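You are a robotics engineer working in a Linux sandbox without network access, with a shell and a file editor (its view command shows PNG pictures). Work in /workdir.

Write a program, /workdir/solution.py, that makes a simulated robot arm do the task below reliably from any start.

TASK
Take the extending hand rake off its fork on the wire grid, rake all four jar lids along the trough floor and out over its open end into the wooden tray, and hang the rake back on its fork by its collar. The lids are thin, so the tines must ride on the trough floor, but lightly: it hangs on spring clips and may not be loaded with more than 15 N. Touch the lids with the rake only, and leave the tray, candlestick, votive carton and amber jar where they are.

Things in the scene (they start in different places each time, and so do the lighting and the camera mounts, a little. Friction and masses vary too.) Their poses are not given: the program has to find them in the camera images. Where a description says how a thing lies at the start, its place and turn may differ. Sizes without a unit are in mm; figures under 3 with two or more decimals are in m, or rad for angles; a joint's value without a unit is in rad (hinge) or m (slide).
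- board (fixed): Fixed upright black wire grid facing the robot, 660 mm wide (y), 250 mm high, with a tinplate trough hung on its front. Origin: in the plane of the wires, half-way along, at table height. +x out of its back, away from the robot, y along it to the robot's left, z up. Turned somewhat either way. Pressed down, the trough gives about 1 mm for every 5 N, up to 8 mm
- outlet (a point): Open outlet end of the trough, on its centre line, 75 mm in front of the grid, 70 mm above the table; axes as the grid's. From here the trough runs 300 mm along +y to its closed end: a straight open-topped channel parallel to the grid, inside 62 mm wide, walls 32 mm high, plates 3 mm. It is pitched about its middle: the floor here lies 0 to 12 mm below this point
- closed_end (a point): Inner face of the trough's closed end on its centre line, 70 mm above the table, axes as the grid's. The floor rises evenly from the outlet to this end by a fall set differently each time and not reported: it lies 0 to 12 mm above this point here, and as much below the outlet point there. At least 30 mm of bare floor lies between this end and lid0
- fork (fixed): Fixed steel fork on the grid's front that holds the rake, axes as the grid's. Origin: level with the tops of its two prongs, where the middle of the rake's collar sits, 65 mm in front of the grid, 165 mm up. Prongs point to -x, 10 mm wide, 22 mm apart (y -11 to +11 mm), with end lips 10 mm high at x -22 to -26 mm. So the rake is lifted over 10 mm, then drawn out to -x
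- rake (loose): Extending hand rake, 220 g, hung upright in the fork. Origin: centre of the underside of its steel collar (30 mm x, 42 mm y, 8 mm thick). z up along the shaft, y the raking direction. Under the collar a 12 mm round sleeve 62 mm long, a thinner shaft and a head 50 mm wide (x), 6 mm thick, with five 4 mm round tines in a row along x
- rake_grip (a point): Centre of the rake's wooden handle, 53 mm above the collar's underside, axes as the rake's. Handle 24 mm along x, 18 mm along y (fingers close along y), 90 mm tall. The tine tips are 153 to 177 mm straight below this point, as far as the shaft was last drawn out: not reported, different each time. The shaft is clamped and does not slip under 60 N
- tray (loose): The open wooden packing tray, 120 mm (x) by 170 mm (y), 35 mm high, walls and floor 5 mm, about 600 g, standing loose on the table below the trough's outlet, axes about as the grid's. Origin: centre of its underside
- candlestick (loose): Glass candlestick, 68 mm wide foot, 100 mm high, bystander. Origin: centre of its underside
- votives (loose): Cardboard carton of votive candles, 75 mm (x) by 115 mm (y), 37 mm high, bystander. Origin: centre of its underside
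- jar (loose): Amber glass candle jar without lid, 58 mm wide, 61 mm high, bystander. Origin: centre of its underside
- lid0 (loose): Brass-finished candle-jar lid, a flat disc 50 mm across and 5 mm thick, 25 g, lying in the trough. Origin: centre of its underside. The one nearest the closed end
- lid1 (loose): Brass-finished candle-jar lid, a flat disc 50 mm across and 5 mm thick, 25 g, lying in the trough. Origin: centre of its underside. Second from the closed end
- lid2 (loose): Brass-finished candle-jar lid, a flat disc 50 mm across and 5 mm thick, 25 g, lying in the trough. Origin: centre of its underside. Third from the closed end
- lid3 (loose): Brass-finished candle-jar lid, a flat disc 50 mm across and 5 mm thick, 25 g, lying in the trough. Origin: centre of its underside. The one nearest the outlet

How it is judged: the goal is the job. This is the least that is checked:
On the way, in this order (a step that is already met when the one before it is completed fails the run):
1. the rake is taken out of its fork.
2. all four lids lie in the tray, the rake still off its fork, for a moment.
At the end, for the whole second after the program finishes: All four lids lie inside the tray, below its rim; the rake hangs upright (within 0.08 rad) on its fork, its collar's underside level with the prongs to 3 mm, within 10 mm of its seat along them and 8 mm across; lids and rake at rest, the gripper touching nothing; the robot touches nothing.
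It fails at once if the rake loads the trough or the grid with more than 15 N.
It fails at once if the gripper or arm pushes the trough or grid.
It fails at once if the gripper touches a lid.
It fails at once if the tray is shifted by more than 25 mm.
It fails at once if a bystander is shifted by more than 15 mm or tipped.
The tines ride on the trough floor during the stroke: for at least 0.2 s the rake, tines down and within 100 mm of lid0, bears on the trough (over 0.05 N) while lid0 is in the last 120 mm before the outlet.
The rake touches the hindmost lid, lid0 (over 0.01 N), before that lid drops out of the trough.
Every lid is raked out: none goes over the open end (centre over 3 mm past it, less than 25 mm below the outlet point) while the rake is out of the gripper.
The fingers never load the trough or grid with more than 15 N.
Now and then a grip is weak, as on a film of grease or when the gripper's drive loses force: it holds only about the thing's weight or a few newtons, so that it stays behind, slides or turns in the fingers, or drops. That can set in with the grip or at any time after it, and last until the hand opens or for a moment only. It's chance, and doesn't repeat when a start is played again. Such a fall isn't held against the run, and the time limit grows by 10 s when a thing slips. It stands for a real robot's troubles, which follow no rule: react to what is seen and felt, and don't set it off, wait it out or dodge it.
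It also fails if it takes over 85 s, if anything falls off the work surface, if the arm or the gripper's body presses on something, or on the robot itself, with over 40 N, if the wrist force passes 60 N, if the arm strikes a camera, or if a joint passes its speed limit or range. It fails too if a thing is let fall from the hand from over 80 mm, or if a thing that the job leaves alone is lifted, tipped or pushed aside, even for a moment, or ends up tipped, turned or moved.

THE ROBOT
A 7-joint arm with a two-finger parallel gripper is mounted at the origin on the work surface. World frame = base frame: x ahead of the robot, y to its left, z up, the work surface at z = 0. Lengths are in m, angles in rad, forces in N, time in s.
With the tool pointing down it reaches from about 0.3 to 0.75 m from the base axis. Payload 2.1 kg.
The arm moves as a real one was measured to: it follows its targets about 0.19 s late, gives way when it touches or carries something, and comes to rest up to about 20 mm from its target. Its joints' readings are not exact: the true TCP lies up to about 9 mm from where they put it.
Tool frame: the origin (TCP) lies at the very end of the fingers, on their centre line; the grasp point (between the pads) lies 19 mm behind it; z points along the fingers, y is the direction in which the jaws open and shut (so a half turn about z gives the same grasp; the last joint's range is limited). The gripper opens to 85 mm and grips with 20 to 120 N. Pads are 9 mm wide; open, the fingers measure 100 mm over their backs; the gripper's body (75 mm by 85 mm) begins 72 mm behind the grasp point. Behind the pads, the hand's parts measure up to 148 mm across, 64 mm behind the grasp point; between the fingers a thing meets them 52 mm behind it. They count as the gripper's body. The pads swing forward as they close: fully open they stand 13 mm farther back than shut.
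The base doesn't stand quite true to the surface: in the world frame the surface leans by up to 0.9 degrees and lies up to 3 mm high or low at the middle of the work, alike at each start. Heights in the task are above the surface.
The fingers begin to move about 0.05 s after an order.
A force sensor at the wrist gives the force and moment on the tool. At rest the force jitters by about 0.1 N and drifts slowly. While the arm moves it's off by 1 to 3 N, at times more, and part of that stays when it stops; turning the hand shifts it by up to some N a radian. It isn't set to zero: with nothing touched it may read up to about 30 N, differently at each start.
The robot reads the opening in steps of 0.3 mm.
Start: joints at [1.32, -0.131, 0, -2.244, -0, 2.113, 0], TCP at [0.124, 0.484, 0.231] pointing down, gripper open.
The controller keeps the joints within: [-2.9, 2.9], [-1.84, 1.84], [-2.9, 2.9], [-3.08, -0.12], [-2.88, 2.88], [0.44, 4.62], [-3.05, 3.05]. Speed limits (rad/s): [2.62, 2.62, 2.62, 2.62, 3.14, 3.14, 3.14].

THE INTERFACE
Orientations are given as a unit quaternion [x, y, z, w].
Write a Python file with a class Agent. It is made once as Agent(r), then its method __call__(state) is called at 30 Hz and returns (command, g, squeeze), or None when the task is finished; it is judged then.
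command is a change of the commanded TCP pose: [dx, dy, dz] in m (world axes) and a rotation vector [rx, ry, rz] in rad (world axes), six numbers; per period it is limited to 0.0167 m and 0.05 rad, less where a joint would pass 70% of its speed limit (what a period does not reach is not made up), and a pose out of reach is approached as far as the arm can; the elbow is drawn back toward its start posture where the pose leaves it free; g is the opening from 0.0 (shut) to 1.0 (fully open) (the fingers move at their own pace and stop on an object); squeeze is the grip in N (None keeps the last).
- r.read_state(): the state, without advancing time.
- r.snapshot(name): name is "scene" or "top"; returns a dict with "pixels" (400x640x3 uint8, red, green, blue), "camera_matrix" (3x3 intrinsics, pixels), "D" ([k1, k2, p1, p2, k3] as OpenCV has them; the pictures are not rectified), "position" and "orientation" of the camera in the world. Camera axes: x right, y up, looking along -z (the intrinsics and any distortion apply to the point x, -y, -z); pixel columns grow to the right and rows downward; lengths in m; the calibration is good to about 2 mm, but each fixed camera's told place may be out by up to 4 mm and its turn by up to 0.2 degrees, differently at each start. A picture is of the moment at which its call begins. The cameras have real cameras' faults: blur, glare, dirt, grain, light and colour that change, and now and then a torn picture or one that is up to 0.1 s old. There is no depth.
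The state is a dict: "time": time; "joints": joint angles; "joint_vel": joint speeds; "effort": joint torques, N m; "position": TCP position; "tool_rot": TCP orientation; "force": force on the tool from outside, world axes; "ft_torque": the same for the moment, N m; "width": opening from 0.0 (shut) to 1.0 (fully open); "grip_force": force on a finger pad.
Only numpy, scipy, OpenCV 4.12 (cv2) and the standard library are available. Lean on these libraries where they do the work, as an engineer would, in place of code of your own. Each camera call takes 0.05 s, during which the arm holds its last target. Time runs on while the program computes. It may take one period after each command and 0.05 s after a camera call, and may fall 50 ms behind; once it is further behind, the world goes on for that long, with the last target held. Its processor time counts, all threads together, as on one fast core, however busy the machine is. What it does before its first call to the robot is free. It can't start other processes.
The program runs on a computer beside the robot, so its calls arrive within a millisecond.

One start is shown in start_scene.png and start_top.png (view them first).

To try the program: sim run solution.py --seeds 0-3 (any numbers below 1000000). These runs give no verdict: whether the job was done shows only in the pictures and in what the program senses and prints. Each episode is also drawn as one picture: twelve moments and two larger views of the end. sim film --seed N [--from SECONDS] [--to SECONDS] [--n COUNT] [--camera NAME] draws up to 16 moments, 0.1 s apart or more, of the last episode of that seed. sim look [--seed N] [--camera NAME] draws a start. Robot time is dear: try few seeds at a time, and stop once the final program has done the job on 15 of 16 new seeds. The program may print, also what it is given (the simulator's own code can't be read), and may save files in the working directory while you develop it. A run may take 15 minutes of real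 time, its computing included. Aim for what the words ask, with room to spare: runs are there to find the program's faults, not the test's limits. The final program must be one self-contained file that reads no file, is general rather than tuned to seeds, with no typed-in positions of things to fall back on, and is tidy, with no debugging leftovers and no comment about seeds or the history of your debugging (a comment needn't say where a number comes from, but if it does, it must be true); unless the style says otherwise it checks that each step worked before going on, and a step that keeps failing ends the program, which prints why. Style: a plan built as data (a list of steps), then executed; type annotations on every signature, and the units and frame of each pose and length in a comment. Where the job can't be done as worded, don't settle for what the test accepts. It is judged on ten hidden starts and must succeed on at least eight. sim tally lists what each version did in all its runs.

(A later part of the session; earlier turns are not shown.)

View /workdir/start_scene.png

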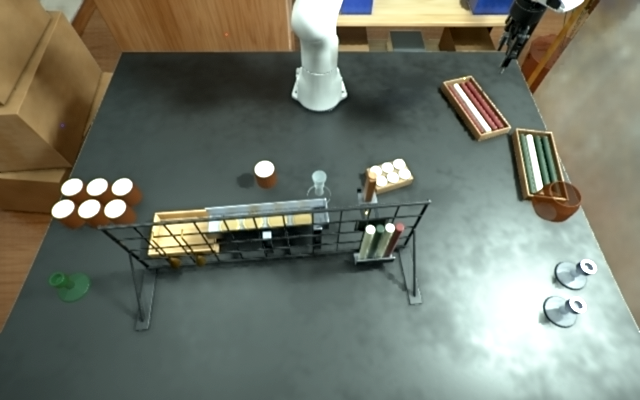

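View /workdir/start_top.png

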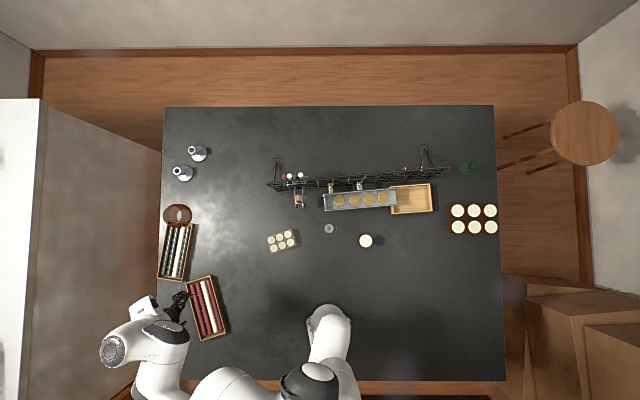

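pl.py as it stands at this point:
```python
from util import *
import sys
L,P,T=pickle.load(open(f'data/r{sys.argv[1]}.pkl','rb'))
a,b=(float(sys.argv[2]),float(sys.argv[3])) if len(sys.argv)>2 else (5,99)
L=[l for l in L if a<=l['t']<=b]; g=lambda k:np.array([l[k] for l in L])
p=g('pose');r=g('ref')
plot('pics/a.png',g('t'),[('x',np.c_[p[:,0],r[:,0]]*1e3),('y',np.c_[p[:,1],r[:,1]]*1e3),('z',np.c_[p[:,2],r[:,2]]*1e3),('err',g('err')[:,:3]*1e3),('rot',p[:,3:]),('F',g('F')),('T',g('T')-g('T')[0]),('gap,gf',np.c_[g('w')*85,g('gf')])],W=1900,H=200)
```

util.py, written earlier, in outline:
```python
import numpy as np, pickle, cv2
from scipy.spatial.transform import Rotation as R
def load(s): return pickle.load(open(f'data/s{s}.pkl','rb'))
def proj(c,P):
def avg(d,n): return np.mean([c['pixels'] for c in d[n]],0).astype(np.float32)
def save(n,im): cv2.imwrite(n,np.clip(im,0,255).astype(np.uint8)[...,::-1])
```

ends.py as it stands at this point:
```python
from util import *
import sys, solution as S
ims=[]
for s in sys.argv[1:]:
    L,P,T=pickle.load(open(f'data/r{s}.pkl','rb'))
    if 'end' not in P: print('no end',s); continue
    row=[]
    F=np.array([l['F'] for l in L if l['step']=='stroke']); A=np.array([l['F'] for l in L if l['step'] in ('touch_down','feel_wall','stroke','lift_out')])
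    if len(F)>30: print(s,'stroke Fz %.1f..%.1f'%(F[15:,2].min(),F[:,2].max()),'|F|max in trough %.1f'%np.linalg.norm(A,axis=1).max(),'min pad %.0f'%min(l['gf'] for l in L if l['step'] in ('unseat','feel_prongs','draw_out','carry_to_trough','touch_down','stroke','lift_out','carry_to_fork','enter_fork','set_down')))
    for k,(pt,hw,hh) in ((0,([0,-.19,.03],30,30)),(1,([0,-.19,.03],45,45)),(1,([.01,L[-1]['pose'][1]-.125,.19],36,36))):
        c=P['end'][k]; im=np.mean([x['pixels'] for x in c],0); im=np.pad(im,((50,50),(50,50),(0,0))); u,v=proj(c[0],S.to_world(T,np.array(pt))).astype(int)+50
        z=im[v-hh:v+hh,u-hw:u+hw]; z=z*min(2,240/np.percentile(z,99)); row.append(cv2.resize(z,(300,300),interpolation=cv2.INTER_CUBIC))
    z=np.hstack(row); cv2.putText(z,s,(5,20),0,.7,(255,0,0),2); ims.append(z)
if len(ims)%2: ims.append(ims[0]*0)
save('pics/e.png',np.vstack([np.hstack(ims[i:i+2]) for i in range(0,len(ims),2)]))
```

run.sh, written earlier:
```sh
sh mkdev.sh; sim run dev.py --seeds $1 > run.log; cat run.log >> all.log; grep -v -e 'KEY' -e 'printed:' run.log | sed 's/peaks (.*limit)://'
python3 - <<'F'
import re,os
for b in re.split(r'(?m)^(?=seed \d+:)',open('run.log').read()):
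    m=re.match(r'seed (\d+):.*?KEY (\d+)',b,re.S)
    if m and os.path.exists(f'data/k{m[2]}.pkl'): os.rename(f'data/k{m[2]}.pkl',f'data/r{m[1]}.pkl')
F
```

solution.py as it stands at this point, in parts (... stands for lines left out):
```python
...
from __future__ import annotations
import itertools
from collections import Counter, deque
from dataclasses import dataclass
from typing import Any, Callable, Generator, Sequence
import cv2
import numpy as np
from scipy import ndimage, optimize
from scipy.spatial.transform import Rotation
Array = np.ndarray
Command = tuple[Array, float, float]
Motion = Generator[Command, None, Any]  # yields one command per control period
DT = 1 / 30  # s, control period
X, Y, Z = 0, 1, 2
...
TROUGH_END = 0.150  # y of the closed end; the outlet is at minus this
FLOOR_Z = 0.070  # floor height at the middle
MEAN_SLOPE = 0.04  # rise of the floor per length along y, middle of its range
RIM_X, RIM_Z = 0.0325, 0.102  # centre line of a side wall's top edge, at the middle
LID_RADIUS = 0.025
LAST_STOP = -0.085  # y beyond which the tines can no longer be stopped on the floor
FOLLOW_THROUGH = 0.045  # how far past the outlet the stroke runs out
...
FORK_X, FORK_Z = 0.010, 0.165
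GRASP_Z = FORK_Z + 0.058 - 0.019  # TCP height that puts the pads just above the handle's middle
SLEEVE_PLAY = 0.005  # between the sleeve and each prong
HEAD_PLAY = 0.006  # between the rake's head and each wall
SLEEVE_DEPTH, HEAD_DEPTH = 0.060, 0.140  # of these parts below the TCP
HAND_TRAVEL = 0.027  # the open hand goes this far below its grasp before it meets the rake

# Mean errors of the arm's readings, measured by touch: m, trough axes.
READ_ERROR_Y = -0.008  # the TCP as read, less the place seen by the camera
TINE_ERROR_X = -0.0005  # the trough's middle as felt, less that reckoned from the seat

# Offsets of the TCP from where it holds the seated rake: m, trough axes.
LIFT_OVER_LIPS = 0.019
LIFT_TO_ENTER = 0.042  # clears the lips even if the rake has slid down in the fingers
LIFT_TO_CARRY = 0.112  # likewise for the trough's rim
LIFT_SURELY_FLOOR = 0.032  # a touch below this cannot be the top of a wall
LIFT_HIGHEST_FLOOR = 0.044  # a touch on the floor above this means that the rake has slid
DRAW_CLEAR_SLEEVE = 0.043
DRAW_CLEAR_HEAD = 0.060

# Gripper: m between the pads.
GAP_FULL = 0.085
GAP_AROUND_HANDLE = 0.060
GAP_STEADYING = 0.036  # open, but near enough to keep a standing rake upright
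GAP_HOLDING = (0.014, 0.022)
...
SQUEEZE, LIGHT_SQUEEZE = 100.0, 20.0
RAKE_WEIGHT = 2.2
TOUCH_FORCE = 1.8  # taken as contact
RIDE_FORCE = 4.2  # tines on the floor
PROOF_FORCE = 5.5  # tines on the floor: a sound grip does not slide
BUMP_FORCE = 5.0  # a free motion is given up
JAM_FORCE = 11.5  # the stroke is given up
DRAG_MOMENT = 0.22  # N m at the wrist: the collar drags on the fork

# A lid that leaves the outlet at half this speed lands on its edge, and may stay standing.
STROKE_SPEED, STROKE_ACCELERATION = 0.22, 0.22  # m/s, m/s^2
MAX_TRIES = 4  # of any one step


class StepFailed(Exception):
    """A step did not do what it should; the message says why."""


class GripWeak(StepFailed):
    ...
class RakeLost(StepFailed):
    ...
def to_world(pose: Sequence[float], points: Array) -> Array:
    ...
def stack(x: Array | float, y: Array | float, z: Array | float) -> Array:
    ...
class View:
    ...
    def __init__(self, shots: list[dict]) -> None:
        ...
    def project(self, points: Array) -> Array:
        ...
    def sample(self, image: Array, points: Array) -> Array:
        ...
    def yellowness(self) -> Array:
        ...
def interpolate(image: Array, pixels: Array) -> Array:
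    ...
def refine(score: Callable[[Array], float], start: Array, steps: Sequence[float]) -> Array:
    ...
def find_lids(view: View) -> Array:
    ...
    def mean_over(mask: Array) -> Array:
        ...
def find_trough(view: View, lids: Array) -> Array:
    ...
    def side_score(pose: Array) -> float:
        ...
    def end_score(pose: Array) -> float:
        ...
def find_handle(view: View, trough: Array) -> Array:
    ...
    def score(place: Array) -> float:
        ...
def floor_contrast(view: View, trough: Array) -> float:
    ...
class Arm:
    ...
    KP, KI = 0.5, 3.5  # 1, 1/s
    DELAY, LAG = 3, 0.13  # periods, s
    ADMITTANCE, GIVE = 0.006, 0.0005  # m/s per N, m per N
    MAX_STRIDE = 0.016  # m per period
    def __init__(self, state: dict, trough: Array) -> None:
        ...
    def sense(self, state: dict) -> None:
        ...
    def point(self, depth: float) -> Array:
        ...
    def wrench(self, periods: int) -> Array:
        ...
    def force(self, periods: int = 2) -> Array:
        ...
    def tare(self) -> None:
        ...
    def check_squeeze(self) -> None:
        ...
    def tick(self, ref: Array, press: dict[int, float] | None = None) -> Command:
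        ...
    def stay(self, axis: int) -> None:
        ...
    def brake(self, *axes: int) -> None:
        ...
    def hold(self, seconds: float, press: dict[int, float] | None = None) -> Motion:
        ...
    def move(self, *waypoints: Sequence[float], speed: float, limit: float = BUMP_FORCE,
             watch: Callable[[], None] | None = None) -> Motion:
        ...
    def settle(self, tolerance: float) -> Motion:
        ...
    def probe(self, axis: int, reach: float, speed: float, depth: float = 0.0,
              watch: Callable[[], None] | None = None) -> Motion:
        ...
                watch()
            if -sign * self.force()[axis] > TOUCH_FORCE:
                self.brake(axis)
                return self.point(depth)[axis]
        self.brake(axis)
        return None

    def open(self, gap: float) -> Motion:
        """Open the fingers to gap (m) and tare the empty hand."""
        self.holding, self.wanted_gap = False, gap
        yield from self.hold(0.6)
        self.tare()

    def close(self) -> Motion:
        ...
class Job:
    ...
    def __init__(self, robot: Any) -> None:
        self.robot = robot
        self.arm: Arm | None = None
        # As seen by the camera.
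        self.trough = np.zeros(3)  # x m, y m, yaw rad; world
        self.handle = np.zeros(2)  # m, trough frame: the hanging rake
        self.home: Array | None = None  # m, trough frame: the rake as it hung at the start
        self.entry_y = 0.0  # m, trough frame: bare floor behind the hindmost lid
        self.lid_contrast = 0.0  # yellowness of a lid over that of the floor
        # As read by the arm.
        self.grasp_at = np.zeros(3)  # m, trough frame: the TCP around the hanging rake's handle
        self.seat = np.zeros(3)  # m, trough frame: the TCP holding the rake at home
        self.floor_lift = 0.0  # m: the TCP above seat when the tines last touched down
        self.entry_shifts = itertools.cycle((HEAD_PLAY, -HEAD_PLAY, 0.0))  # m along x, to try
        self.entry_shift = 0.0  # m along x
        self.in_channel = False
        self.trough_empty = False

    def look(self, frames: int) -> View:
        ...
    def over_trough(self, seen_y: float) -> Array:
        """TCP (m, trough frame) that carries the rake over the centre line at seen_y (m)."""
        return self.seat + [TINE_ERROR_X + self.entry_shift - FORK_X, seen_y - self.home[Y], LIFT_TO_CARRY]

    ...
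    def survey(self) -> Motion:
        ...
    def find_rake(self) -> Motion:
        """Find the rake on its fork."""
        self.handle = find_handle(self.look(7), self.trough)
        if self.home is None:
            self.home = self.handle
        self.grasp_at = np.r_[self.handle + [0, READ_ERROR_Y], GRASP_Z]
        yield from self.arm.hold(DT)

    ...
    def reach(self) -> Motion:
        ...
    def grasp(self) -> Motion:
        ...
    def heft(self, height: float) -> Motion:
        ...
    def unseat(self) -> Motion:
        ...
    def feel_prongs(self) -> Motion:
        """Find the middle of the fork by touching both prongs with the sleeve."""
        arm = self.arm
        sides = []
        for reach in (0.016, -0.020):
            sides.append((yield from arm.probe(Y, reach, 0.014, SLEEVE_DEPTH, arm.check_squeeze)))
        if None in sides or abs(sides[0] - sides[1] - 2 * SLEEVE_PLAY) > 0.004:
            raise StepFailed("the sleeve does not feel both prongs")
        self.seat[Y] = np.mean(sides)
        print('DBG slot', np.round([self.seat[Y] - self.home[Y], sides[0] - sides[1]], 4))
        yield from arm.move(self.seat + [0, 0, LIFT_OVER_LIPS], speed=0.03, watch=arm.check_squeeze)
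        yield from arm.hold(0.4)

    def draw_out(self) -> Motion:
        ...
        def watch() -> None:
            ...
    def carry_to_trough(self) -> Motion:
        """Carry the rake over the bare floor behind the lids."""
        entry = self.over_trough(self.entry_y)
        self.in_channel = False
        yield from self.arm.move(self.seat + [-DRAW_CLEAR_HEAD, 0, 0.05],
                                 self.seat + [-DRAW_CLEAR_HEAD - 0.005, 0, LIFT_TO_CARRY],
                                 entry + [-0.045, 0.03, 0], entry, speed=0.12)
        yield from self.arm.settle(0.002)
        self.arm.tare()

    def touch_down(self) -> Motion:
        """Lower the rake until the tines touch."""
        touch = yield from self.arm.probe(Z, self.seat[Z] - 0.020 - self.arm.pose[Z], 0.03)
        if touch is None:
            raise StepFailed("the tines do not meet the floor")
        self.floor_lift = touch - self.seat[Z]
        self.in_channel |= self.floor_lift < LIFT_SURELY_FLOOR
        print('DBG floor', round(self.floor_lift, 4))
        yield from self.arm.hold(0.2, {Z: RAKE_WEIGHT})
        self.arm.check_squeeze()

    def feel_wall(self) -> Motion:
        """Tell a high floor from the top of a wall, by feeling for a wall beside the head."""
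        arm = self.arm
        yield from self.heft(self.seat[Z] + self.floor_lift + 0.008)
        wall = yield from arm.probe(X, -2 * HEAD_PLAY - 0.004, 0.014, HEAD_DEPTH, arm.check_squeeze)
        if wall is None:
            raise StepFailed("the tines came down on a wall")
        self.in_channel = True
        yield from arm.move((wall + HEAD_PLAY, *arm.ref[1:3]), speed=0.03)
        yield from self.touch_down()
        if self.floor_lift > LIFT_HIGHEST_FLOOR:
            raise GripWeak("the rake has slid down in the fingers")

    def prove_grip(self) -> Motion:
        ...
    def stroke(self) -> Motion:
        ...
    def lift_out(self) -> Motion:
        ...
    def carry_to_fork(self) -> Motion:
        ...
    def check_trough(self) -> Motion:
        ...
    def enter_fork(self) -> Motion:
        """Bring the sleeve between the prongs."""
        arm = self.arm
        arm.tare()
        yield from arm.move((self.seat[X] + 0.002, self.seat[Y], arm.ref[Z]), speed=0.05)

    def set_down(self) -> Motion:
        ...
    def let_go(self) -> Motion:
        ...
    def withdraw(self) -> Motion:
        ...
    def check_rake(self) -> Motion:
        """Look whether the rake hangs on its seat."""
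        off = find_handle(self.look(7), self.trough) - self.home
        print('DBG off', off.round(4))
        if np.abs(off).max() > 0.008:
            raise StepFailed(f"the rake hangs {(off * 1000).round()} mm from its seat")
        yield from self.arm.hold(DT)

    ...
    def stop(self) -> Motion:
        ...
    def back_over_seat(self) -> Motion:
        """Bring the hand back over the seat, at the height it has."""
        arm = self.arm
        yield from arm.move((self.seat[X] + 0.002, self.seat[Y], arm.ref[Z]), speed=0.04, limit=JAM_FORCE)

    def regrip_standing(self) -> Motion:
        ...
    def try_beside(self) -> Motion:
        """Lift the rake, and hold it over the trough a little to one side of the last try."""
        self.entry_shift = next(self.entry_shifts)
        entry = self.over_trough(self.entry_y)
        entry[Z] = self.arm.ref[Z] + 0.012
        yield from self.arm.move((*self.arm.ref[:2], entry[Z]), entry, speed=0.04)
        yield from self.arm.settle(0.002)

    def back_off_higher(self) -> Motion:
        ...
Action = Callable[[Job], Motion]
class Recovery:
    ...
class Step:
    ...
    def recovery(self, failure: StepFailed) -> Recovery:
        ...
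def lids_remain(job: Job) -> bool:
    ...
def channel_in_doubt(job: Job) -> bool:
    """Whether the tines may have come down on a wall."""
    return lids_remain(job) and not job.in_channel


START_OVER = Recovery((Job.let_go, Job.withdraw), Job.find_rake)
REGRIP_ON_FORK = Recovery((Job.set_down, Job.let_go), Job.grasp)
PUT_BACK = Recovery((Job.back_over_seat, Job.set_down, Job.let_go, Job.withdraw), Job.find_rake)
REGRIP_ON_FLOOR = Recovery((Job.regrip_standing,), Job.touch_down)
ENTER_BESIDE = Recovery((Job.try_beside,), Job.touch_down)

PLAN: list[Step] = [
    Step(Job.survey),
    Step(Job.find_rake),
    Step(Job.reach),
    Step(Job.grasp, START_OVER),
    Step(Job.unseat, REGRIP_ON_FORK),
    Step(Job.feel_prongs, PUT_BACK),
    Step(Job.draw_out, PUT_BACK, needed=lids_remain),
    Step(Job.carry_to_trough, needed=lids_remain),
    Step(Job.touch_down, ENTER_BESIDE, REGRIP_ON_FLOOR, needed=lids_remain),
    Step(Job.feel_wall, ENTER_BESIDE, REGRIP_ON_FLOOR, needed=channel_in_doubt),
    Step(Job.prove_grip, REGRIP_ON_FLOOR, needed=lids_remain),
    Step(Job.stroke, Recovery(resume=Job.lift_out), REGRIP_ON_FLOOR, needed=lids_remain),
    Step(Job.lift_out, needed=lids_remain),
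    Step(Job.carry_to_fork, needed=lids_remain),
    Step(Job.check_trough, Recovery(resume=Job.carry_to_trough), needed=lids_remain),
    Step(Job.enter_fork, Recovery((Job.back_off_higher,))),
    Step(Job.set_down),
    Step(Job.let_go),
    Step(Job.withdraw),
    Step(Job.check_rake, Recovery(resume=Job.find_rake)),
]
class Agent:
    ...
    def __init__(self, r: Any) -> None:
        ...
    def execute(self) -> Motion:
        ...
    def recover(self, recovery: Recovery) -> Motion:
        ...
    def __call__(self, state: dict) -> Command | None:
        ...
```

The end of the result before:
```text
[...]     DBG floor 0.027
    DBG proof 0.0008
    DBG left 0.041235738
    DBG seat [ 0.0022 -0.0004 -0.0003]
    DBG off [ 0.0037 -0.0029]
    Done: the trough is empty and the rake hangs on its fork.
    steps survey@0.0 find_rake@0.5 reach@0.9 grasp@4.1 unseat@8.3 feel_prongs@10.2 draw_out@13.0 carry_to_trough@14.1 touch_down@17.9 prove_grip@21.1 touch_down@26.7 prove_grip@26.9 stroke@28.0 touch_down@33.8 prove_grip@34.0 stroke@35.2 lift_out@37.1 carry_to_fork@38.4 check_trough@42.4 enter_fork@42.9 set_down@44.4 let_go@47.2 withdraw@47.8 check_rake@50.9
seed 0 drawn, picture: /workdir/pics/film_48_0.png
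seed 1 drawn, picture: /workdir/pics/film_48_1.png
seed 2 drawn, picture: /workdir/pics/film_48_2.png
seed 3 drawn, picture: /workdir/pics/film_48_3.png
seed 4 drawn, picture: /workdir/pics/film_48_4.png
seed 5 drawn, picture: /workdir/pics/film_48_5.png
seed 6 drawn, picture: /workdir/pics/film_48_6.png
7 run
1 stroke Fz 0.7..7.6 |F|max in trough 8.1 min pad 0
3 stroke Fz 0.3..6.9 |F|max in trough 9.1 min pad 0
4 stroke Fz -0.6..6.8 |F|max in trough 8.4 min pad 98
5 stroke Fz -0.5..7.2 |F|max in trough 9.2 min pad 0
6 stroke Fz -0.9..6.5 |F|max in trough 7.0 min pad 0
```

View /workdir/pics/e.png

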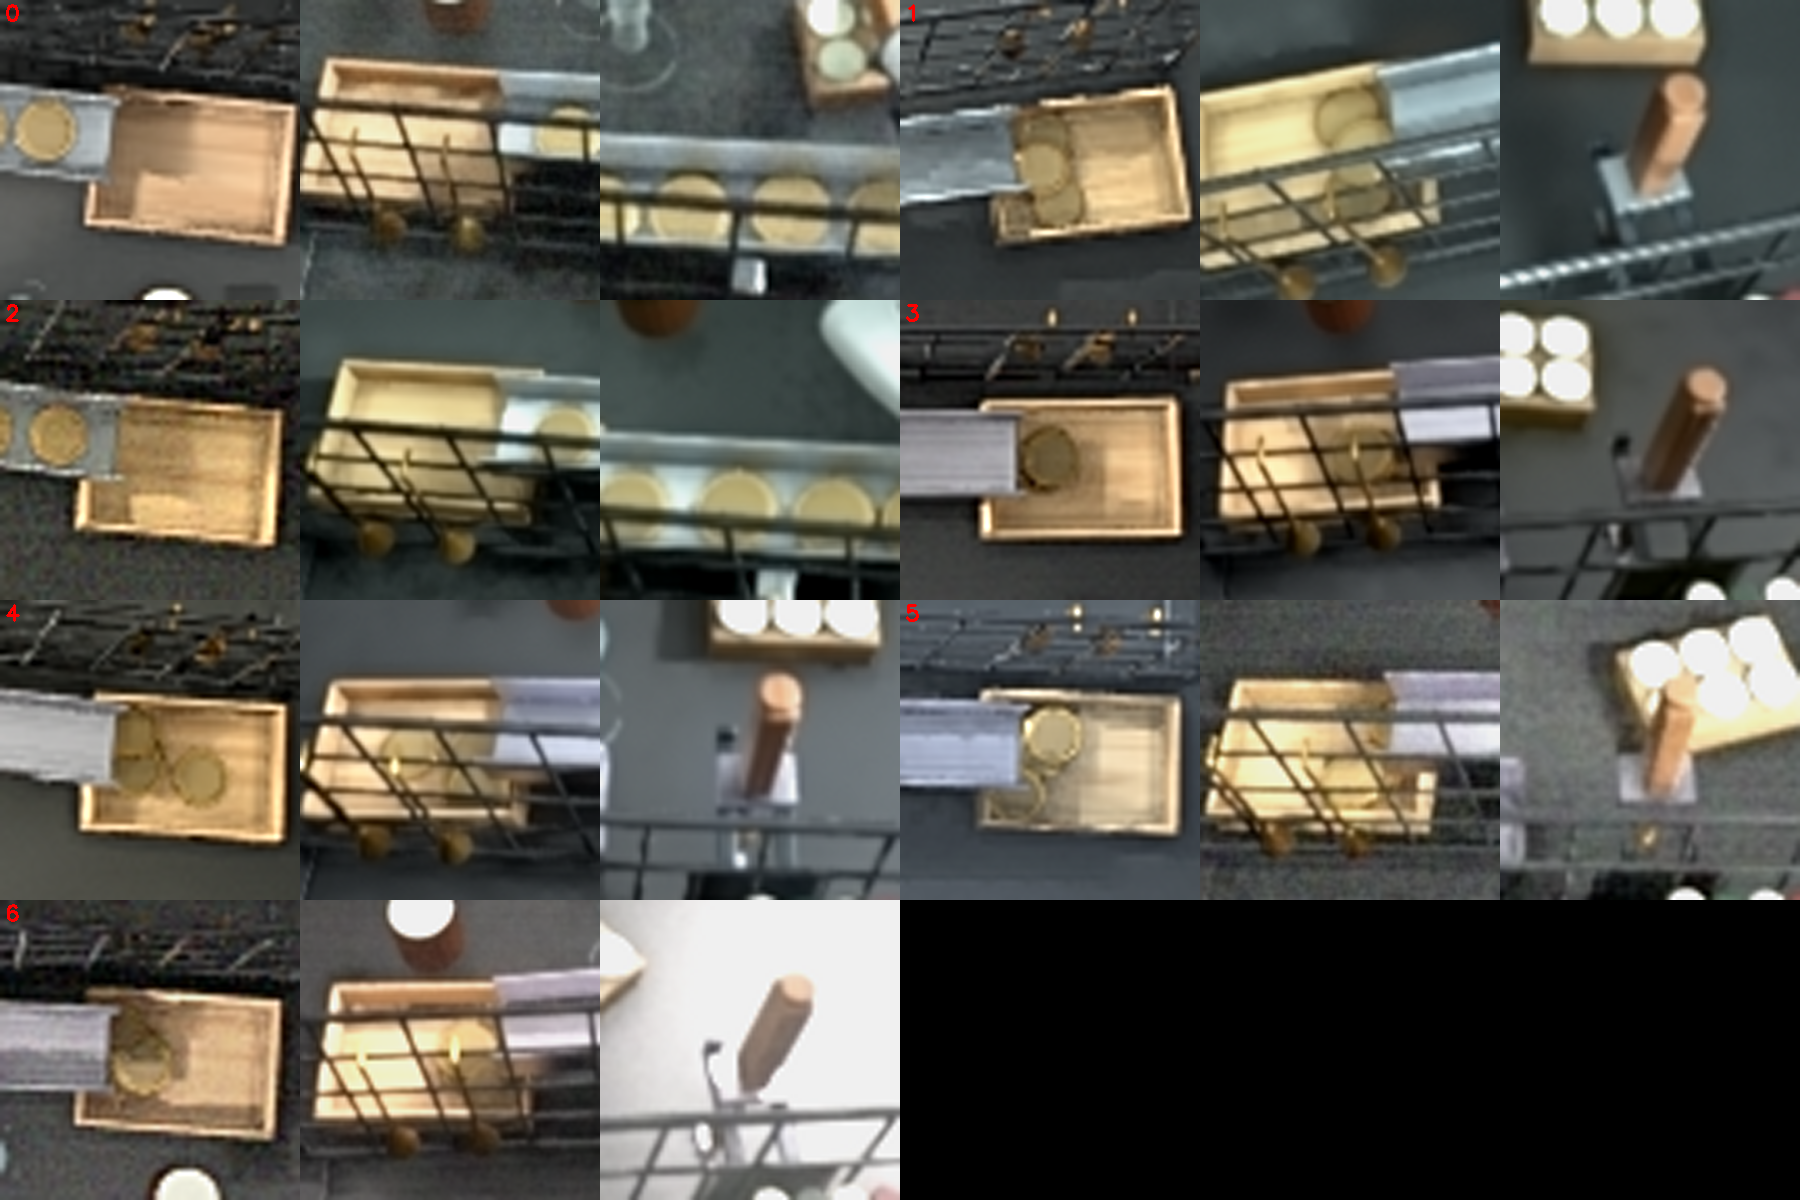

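```bash
cd /workdir; python3 pl.py 0 18 28; python3 - <<'E'
from util import *
import glob
for s in range(1,7):
    L,P,T=pickle.load(open(f'data/r{s}.pkl','rb'))
    g=lambda k:np.array([l[k] for l in L]); p=g('pose'); r=g('ref'); st=g('step'); i=np.where(st=='touch_down')[0]
    i=i[:np.argmax(g('F')[i,2]>1.8)]
    if len(i)<60: continue
    tip=p[i,0]-.15*p[i,4]-r[i,0]; ty=p[i,1]+.15*p[i,3]-r[i,1]; h=p[i,2]-p[i[-1],2]
    print(s,'tip x err by height',[(int(z*1e3),round(tip[np.argmin(abs(h-z))]*1e3,1),round(ty[np.argmin(abs(h-z))]*1e3,1)) for z in (.07,.06,.05,.04,.032,.015,0)])
E
```

View /workdir/pics/a.png

```text
1 tip x err by height [(70, np.float64(-1.7), np.float64(1.3)), (60, np.float64(-2.0), np.float64(1.5)), (50, np.float64(-1.1), np.float64(1.6)), (40, np.float64(0.1), np.float64(1.4)), (32, np.float64(-0.0), np.float64(0.7)), (15, np.float64(-0.0), np.float64(-0.0)), (0, np.float64(-0.1), np.float64(-0.0))]
3 tip x err by height [(70, np.float64(0.6), np.float64(-0.1)), (60, np.float64(-7.4), np.float64(-1.5)), (50, np.float64(-3.0), np.float64(-0.5)), (40, np.float64(-2.1), np.float64(-0.3)), (32, np.float64(-1.0), np.float64(-0.1)), (15, np.float64(-0.2), np.float64(0.1)), (0, np.float64(0.1), np.float64(-0.0))]
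4 tip x err by height [(70, np.float64(-2.7), np.float64(-0.1)), (60, np.float64(-2.2), np.float64(-0.2)), (50, np.float64(-1.2), np.float64(-0.0)), (40, np.float64(0.2), np.float64(-0.1)), (32, np.float64(-0.2), np.float64(-0.0)), (15, np.float64(0.1), np.float64(-0.0)), (0, np.float64(-0.1), np.float64(-0.0))]
5 tip x err by height [(70, np.float64(-2.0), np.float64(-0.0)), (60, np.float64(-1.1), np.float64(-0.0)), (50, np.float64(0.2), np.float64(0.0)), (40, np.float64(-0.3), np.float64(0.0)), (32, np.float64(-0.1), np.float64(0.0)), (15, np.float64(-0.1), np.float64(0.0)), (0, np.float64(0.1), np.float64(0.0))]
6 tip x err by height [(70, np.float64(-9.4), np.float64(-2.9)), (60, np.float64(-3.2), np.float64(-1.0)), (50, np.float64(-1.5), np.float64(-0.3)), (40, np.float64(-0.1), np.float64(-0.1)), (32, np.float64(-0.3), np.float64(0.0)), (15, np.float64(0.1), np.float64(0.0)), (0, np.float64(-0.1), np.float64(-0.0))]
```

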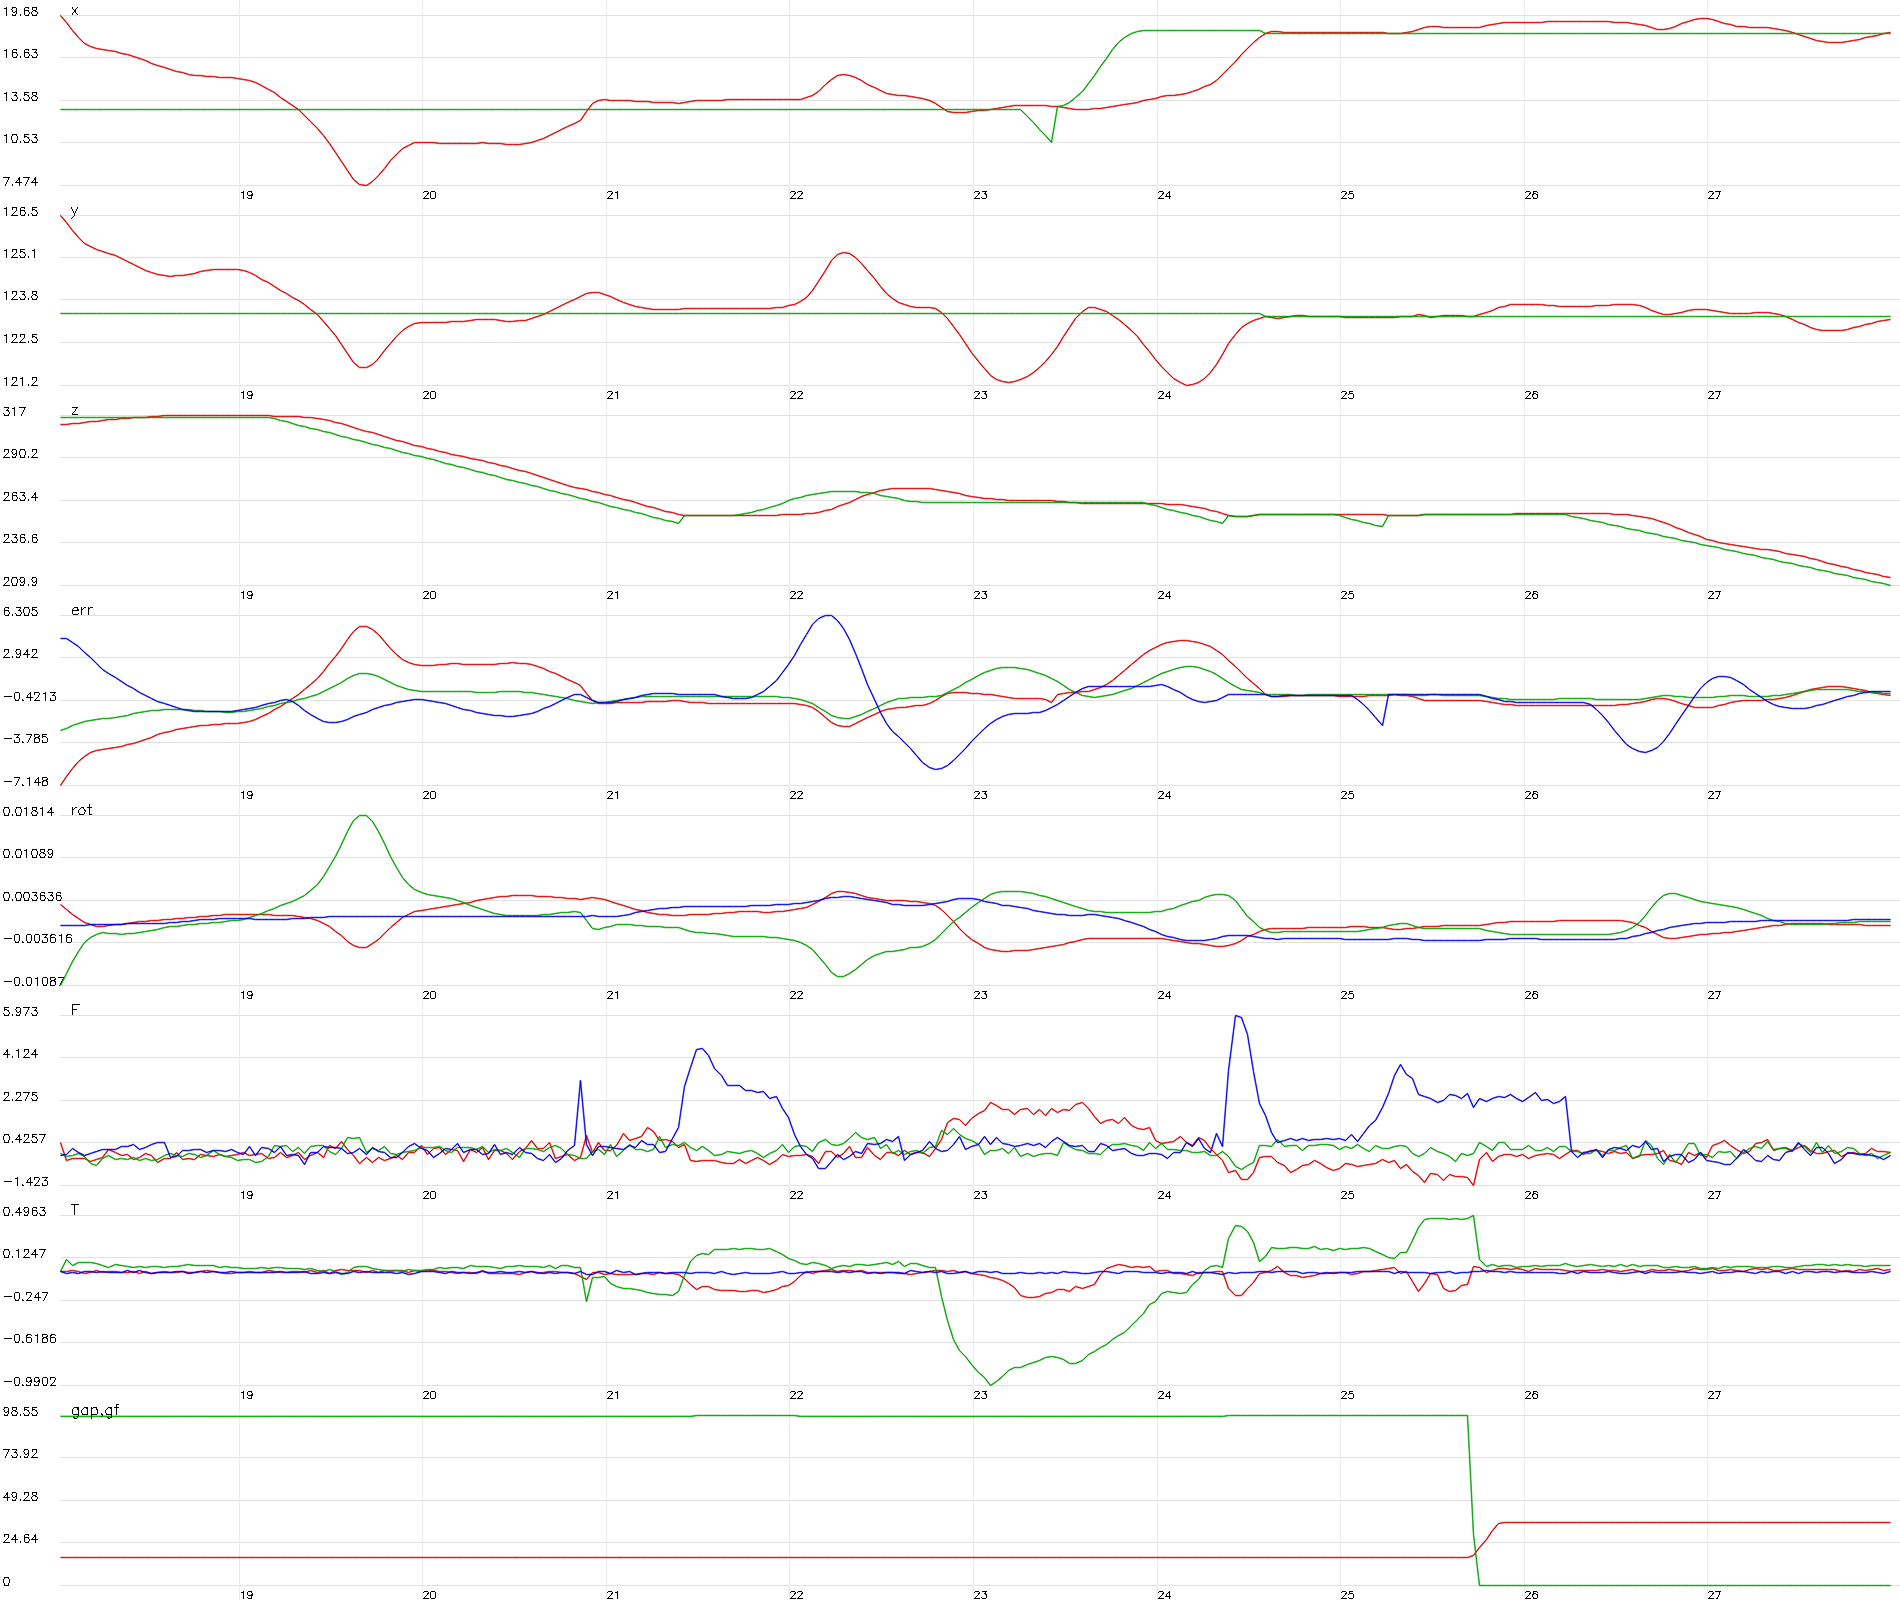

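```bash
cd /workdir; python3 - <<'E'
import re
s=open('solution.py').read()
def rep(a,b):
    global s
    assert s.count(a)==1,(s.count(a),a); s=s.replace(a,b)
def between(a,b,new):
    global s
    i=s.index(a); j=s.index(b,i); s=s[:i]+new+s[j:]
rep("LIFT_SURELY_FLOOR = 0.032  # a touch below this cannot be the top of a wall\n","")
rep("        self.in_channel |= self.floor_lift < LIFT_SURELY_FLOOR\n","")
rep("TINE_ERROR_X = -0.0005  # the trough's middle as felt, less that reckoned from the seat\n","")
between("# Mean errors of the arm's","\n# Offsets","READ_ERROR_Y = -0.008  # mean of the fork's y as felt by the arm less its y as seen, measured\n")
rep("\n\nREAD_ERROR_Y","\nREAD_ERROR_Y")
rep("[TINE_ERROR_X + self.entry_shift - FORK_X,","[self.entry_shift - FORK_X,")
rep("    def open(self",'''    def find_middle(self, axis: int, play: float, depth: float) -> Motion:
        """Touch both sides of a slot that leaves play (m) to either side of the held part.

        Returns the slot's middle (m, trough frame) along axis, or None if no such slot is felt.
        depth (m) is how far the part lies beyond the TCP.
        """
        sides = []
        for reach in (2 * play + 0.006, -2 * play - 0.010):
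            sides.append((yield from self.probe(axis, reach, 0.014, depth, self.check_squeeze)))
            if sides[-1] is None:
                return None
        print('DBG middle', axis, np.round(sides, 4), round(sides[0] - sides[1], 4))
        excess = sides[0] - sides[1] - 2 * play  # the fingers flex, so a slot feels a little wide
        return np.mean(sides) if -0.002 < excess < 0.006 else None

    def open(self''')
between("        sides = []\n        for reach in (0.016","        yield from arm.move(self.seat + [0, 0, LIFT_OVER_LIPS]",'''        middle = yield from arm.find_middle(Y, SLEEVE_PLAY, SLEEVE_DEPTH)
        if middle is None:
            raise StepFailed("the sleeve does not feel both prongs")
        self.seat[Y] = middle
''')
between("    def feel_wall","        yield from self.touch_down()",'''    def feel_walls(self) -> Motion:
        """Check that the head is between the walls, not on one, and set it down in their middle."""
        arm = self.arm
        yield from self.heft(self.seat[Z] + self.floor_lift + 0.008)
        middle = yield from arm.find_middle(X, HEAD_PLAY, HEAD_DEPTH)
        if middle is None:
            raise StepFailed("the head is not between the walls")
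        self.in_channel = True
        yield from arm.move((middle, *arm.ref[1:3]), speed=0.03)
        yield from arm.hold(0.3)
''')
rep("Job.feel_wall,","Job.feel_walls,")
rep("itertools.cycle((HEAD_PLAY, -HEAD_PLAY, 0.0))","itertools.cycle((-0.008, 0.008, 0.0))")
between("        entry[Z] = self.arm.ref[Z] + 0.012","        yield from self.arm.settle",'''        yield from self.arm.move((*self.arm.ref[:2], entry[Z]), entry, speed=0.06)
''')
rep("MAX_TRIES = 4","MAX_TRIES = 5")
s=s.replace("self.seat[X] + 0.002","self.seat[X] + 0.001")
rep("np.abs(off).max() > 0.008","np.abs(off).max() > 0.007")
open('solution.py','w').write(s)
E
sed -i "s/'feel_wall'/'feel_walls'/" ends.py
echo "CASES={548:('draw_out',0,'shift',0.011)}" > cases.txt; sim run --help >/dev/null; INJ=1 bash run.sh 0,9,11,13; python3 ends.py 0 9 11 13
```

View /workdir/pics/e.png

```text
seed 0: ran (55.24 s, 0.06 s of it while the program computed)
   {'wrist_N': 4.01, 'joint_speed': 0.32}
    DBG middle 1 [0.275  0.2642] 0.0109
    INJECT ('draw_out', 0, 'shift', 0.011) 13.9
    DBG floor 0.0499
    DBG middle 0 [0.0205 0.012 ] 0.0085
    feel_walls failed: the head is not between the walls
    DBG floor 0.0345
    DBG middle 0 [ 0.0087 -0.007 ] 0.0157
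    DBG floor 0.0348
    DBG proof 0.0015
    DBG left 0.011305531
    DBG seat [ 0.001  -0.0002  0.0007]
    DBG off [0.0007 0.0009]
    Done: the trough is empty and the rake hangs on its fork.
    steps survey@0.0 find_rake@0.4 reach@0.8 grasp@4.9 unseat@8.9 feel_prongs@10.9 draw_out@13.9 carry_to_trough@15.0 touch_down@19.1 feel_walls@21.6 touch_down@28.0 feel_walls@31.0 prove_grip@36.5 stroke@37.6 lift_out@39.6 carry_to_fork@40.8 check_trough@44.9 enter_fork@45.4 set_down@46.9 let_go@49.6 withdraw@50.2 check_rake@53.3
seed 9: ran (45.12 s)
   {'wrist_N': 4.53, 'joint_speed': 0.31}
    DBG middle 1 [0.2899 0.2791] 0.0108
    DBG floor 0.0336
    DBG middle 0 [ 0.0125 -0.0029] 0.0154
    DBG floor 0.0336
    DBG proof 0.0011
    DBG left 0.04332284
    DBG seat [ 0.0013 -0.0002  0.0005]
    DBG off [-0.0005  0.0009]
    Done: the trough is empty and the rake hangs on its fork.
    steps survey@0.0 find_rake@0.4 reach@0.8 grasp@3.9 unseat@8.3 feel_prongs@10.2 draw_out@13.0 carry_to_trough@14.2 touch_down@18.1 feel_walls@21.1 prove_grip@26.4 stroke@27.3 lift_out@29.3 carry_to_fork@30.5 check_trough@34.7 enter_fork@35.2 set_down@36.7 let_go@39.5 withdraw@40.1 check_rake@43.1
seed 11: ran (44.88 s)
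   {'wrist_N': 9.79, 'joint_speed': 0.32}
    DBG middle 1 [0.2323 0.2216] 0.0107
    DBG floor 0.0286
    DBG middle 0 [ 0.0109 -0.0045] 0.0154
    DBG floor 0.029
    DBG proof 0.0006
    stroke failed: the rake jams (force [-0.6  8.   9.2] N)
    DBG left 0.03496327
    DBG seat [0.0012 0.     0.001 ]
    DBG off [ 0.0011 -0.    ]
    Done: the trough is empty and the rake hangs on its fork.
    steps survey@0.0 find_rake@0.4 reach@0.8 grasp@4.2 unseat@8.2 feel_prongs@10.1 draw_out@12.7 carry_to_trough@13.8 touch_down@17.3 feel_walls@20.4 prove_grip@26.2 stroke@27.0 lift_out@29.4 carry_to_fork@30.7 check_trough@34.6 enter_fork@35.0 set_down@36.5 let_go@39.3 withdraw@39.9 check_rake@42.9
seed 13: ran (44.98 s, 0.26 s of it while the program computed)
   {'wrist_N': 5.92, 'joint_speed': 0.32}
    DBG middle 1 [0.2209 0.2102] 0.0107
    DBG floor 0.0275
    DBG middle 0 [ 0.0096 -0.0058] 0.0154
    DBG floor 0.0278
    DBG proof 0.0014
    DBG left 0.035927825
    DBG seat [ 0.0013 -0.0003  0.0003]
    DBG off [ 0.0016 -0.001 ]
    Done: the trough is empty and the rake hangs on its fork.
    steps survey@0.0 find_rake@0.5 reach@1.0 grasp@4.2 unseat@8.5 feel_prongs@10.4 draw_out@13.1 carry_to_trough@14.2 touch_down@17.9 feel_walls@21.1 prove_grip@26.5 stroke@27.5 lift_out@29.5 carry_to_fork@30.7 check_trough@34.5 enter_fork@35.0 set_down@36.5 let_go@39.3 withdraw@39.9 check_rake@42.9
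seed 0 drawn, picture: /workdir/pics/film_52_0.png
seed 9 drawn, picture: /workdir/pics/film_52_9.png
seed 11 drawn, picture: /workdir/pics/film_52_11.png
seed 13 drawn, picture: /workdir/pics/film_52_13.png
4 run
0 stroke Fz -0.6..6.2 |F|max in trough 6.3 min pad 97
9 stroke Fz -0.7..6.1 |F|max in trough 6.4 min pad 97
11 stroke Fz -0.7..9.5 |F|max in trough 12.3 min pad 97
13 stroke Fz 0.7..6.4 |F|max in trough 7.5 min pad 97
```

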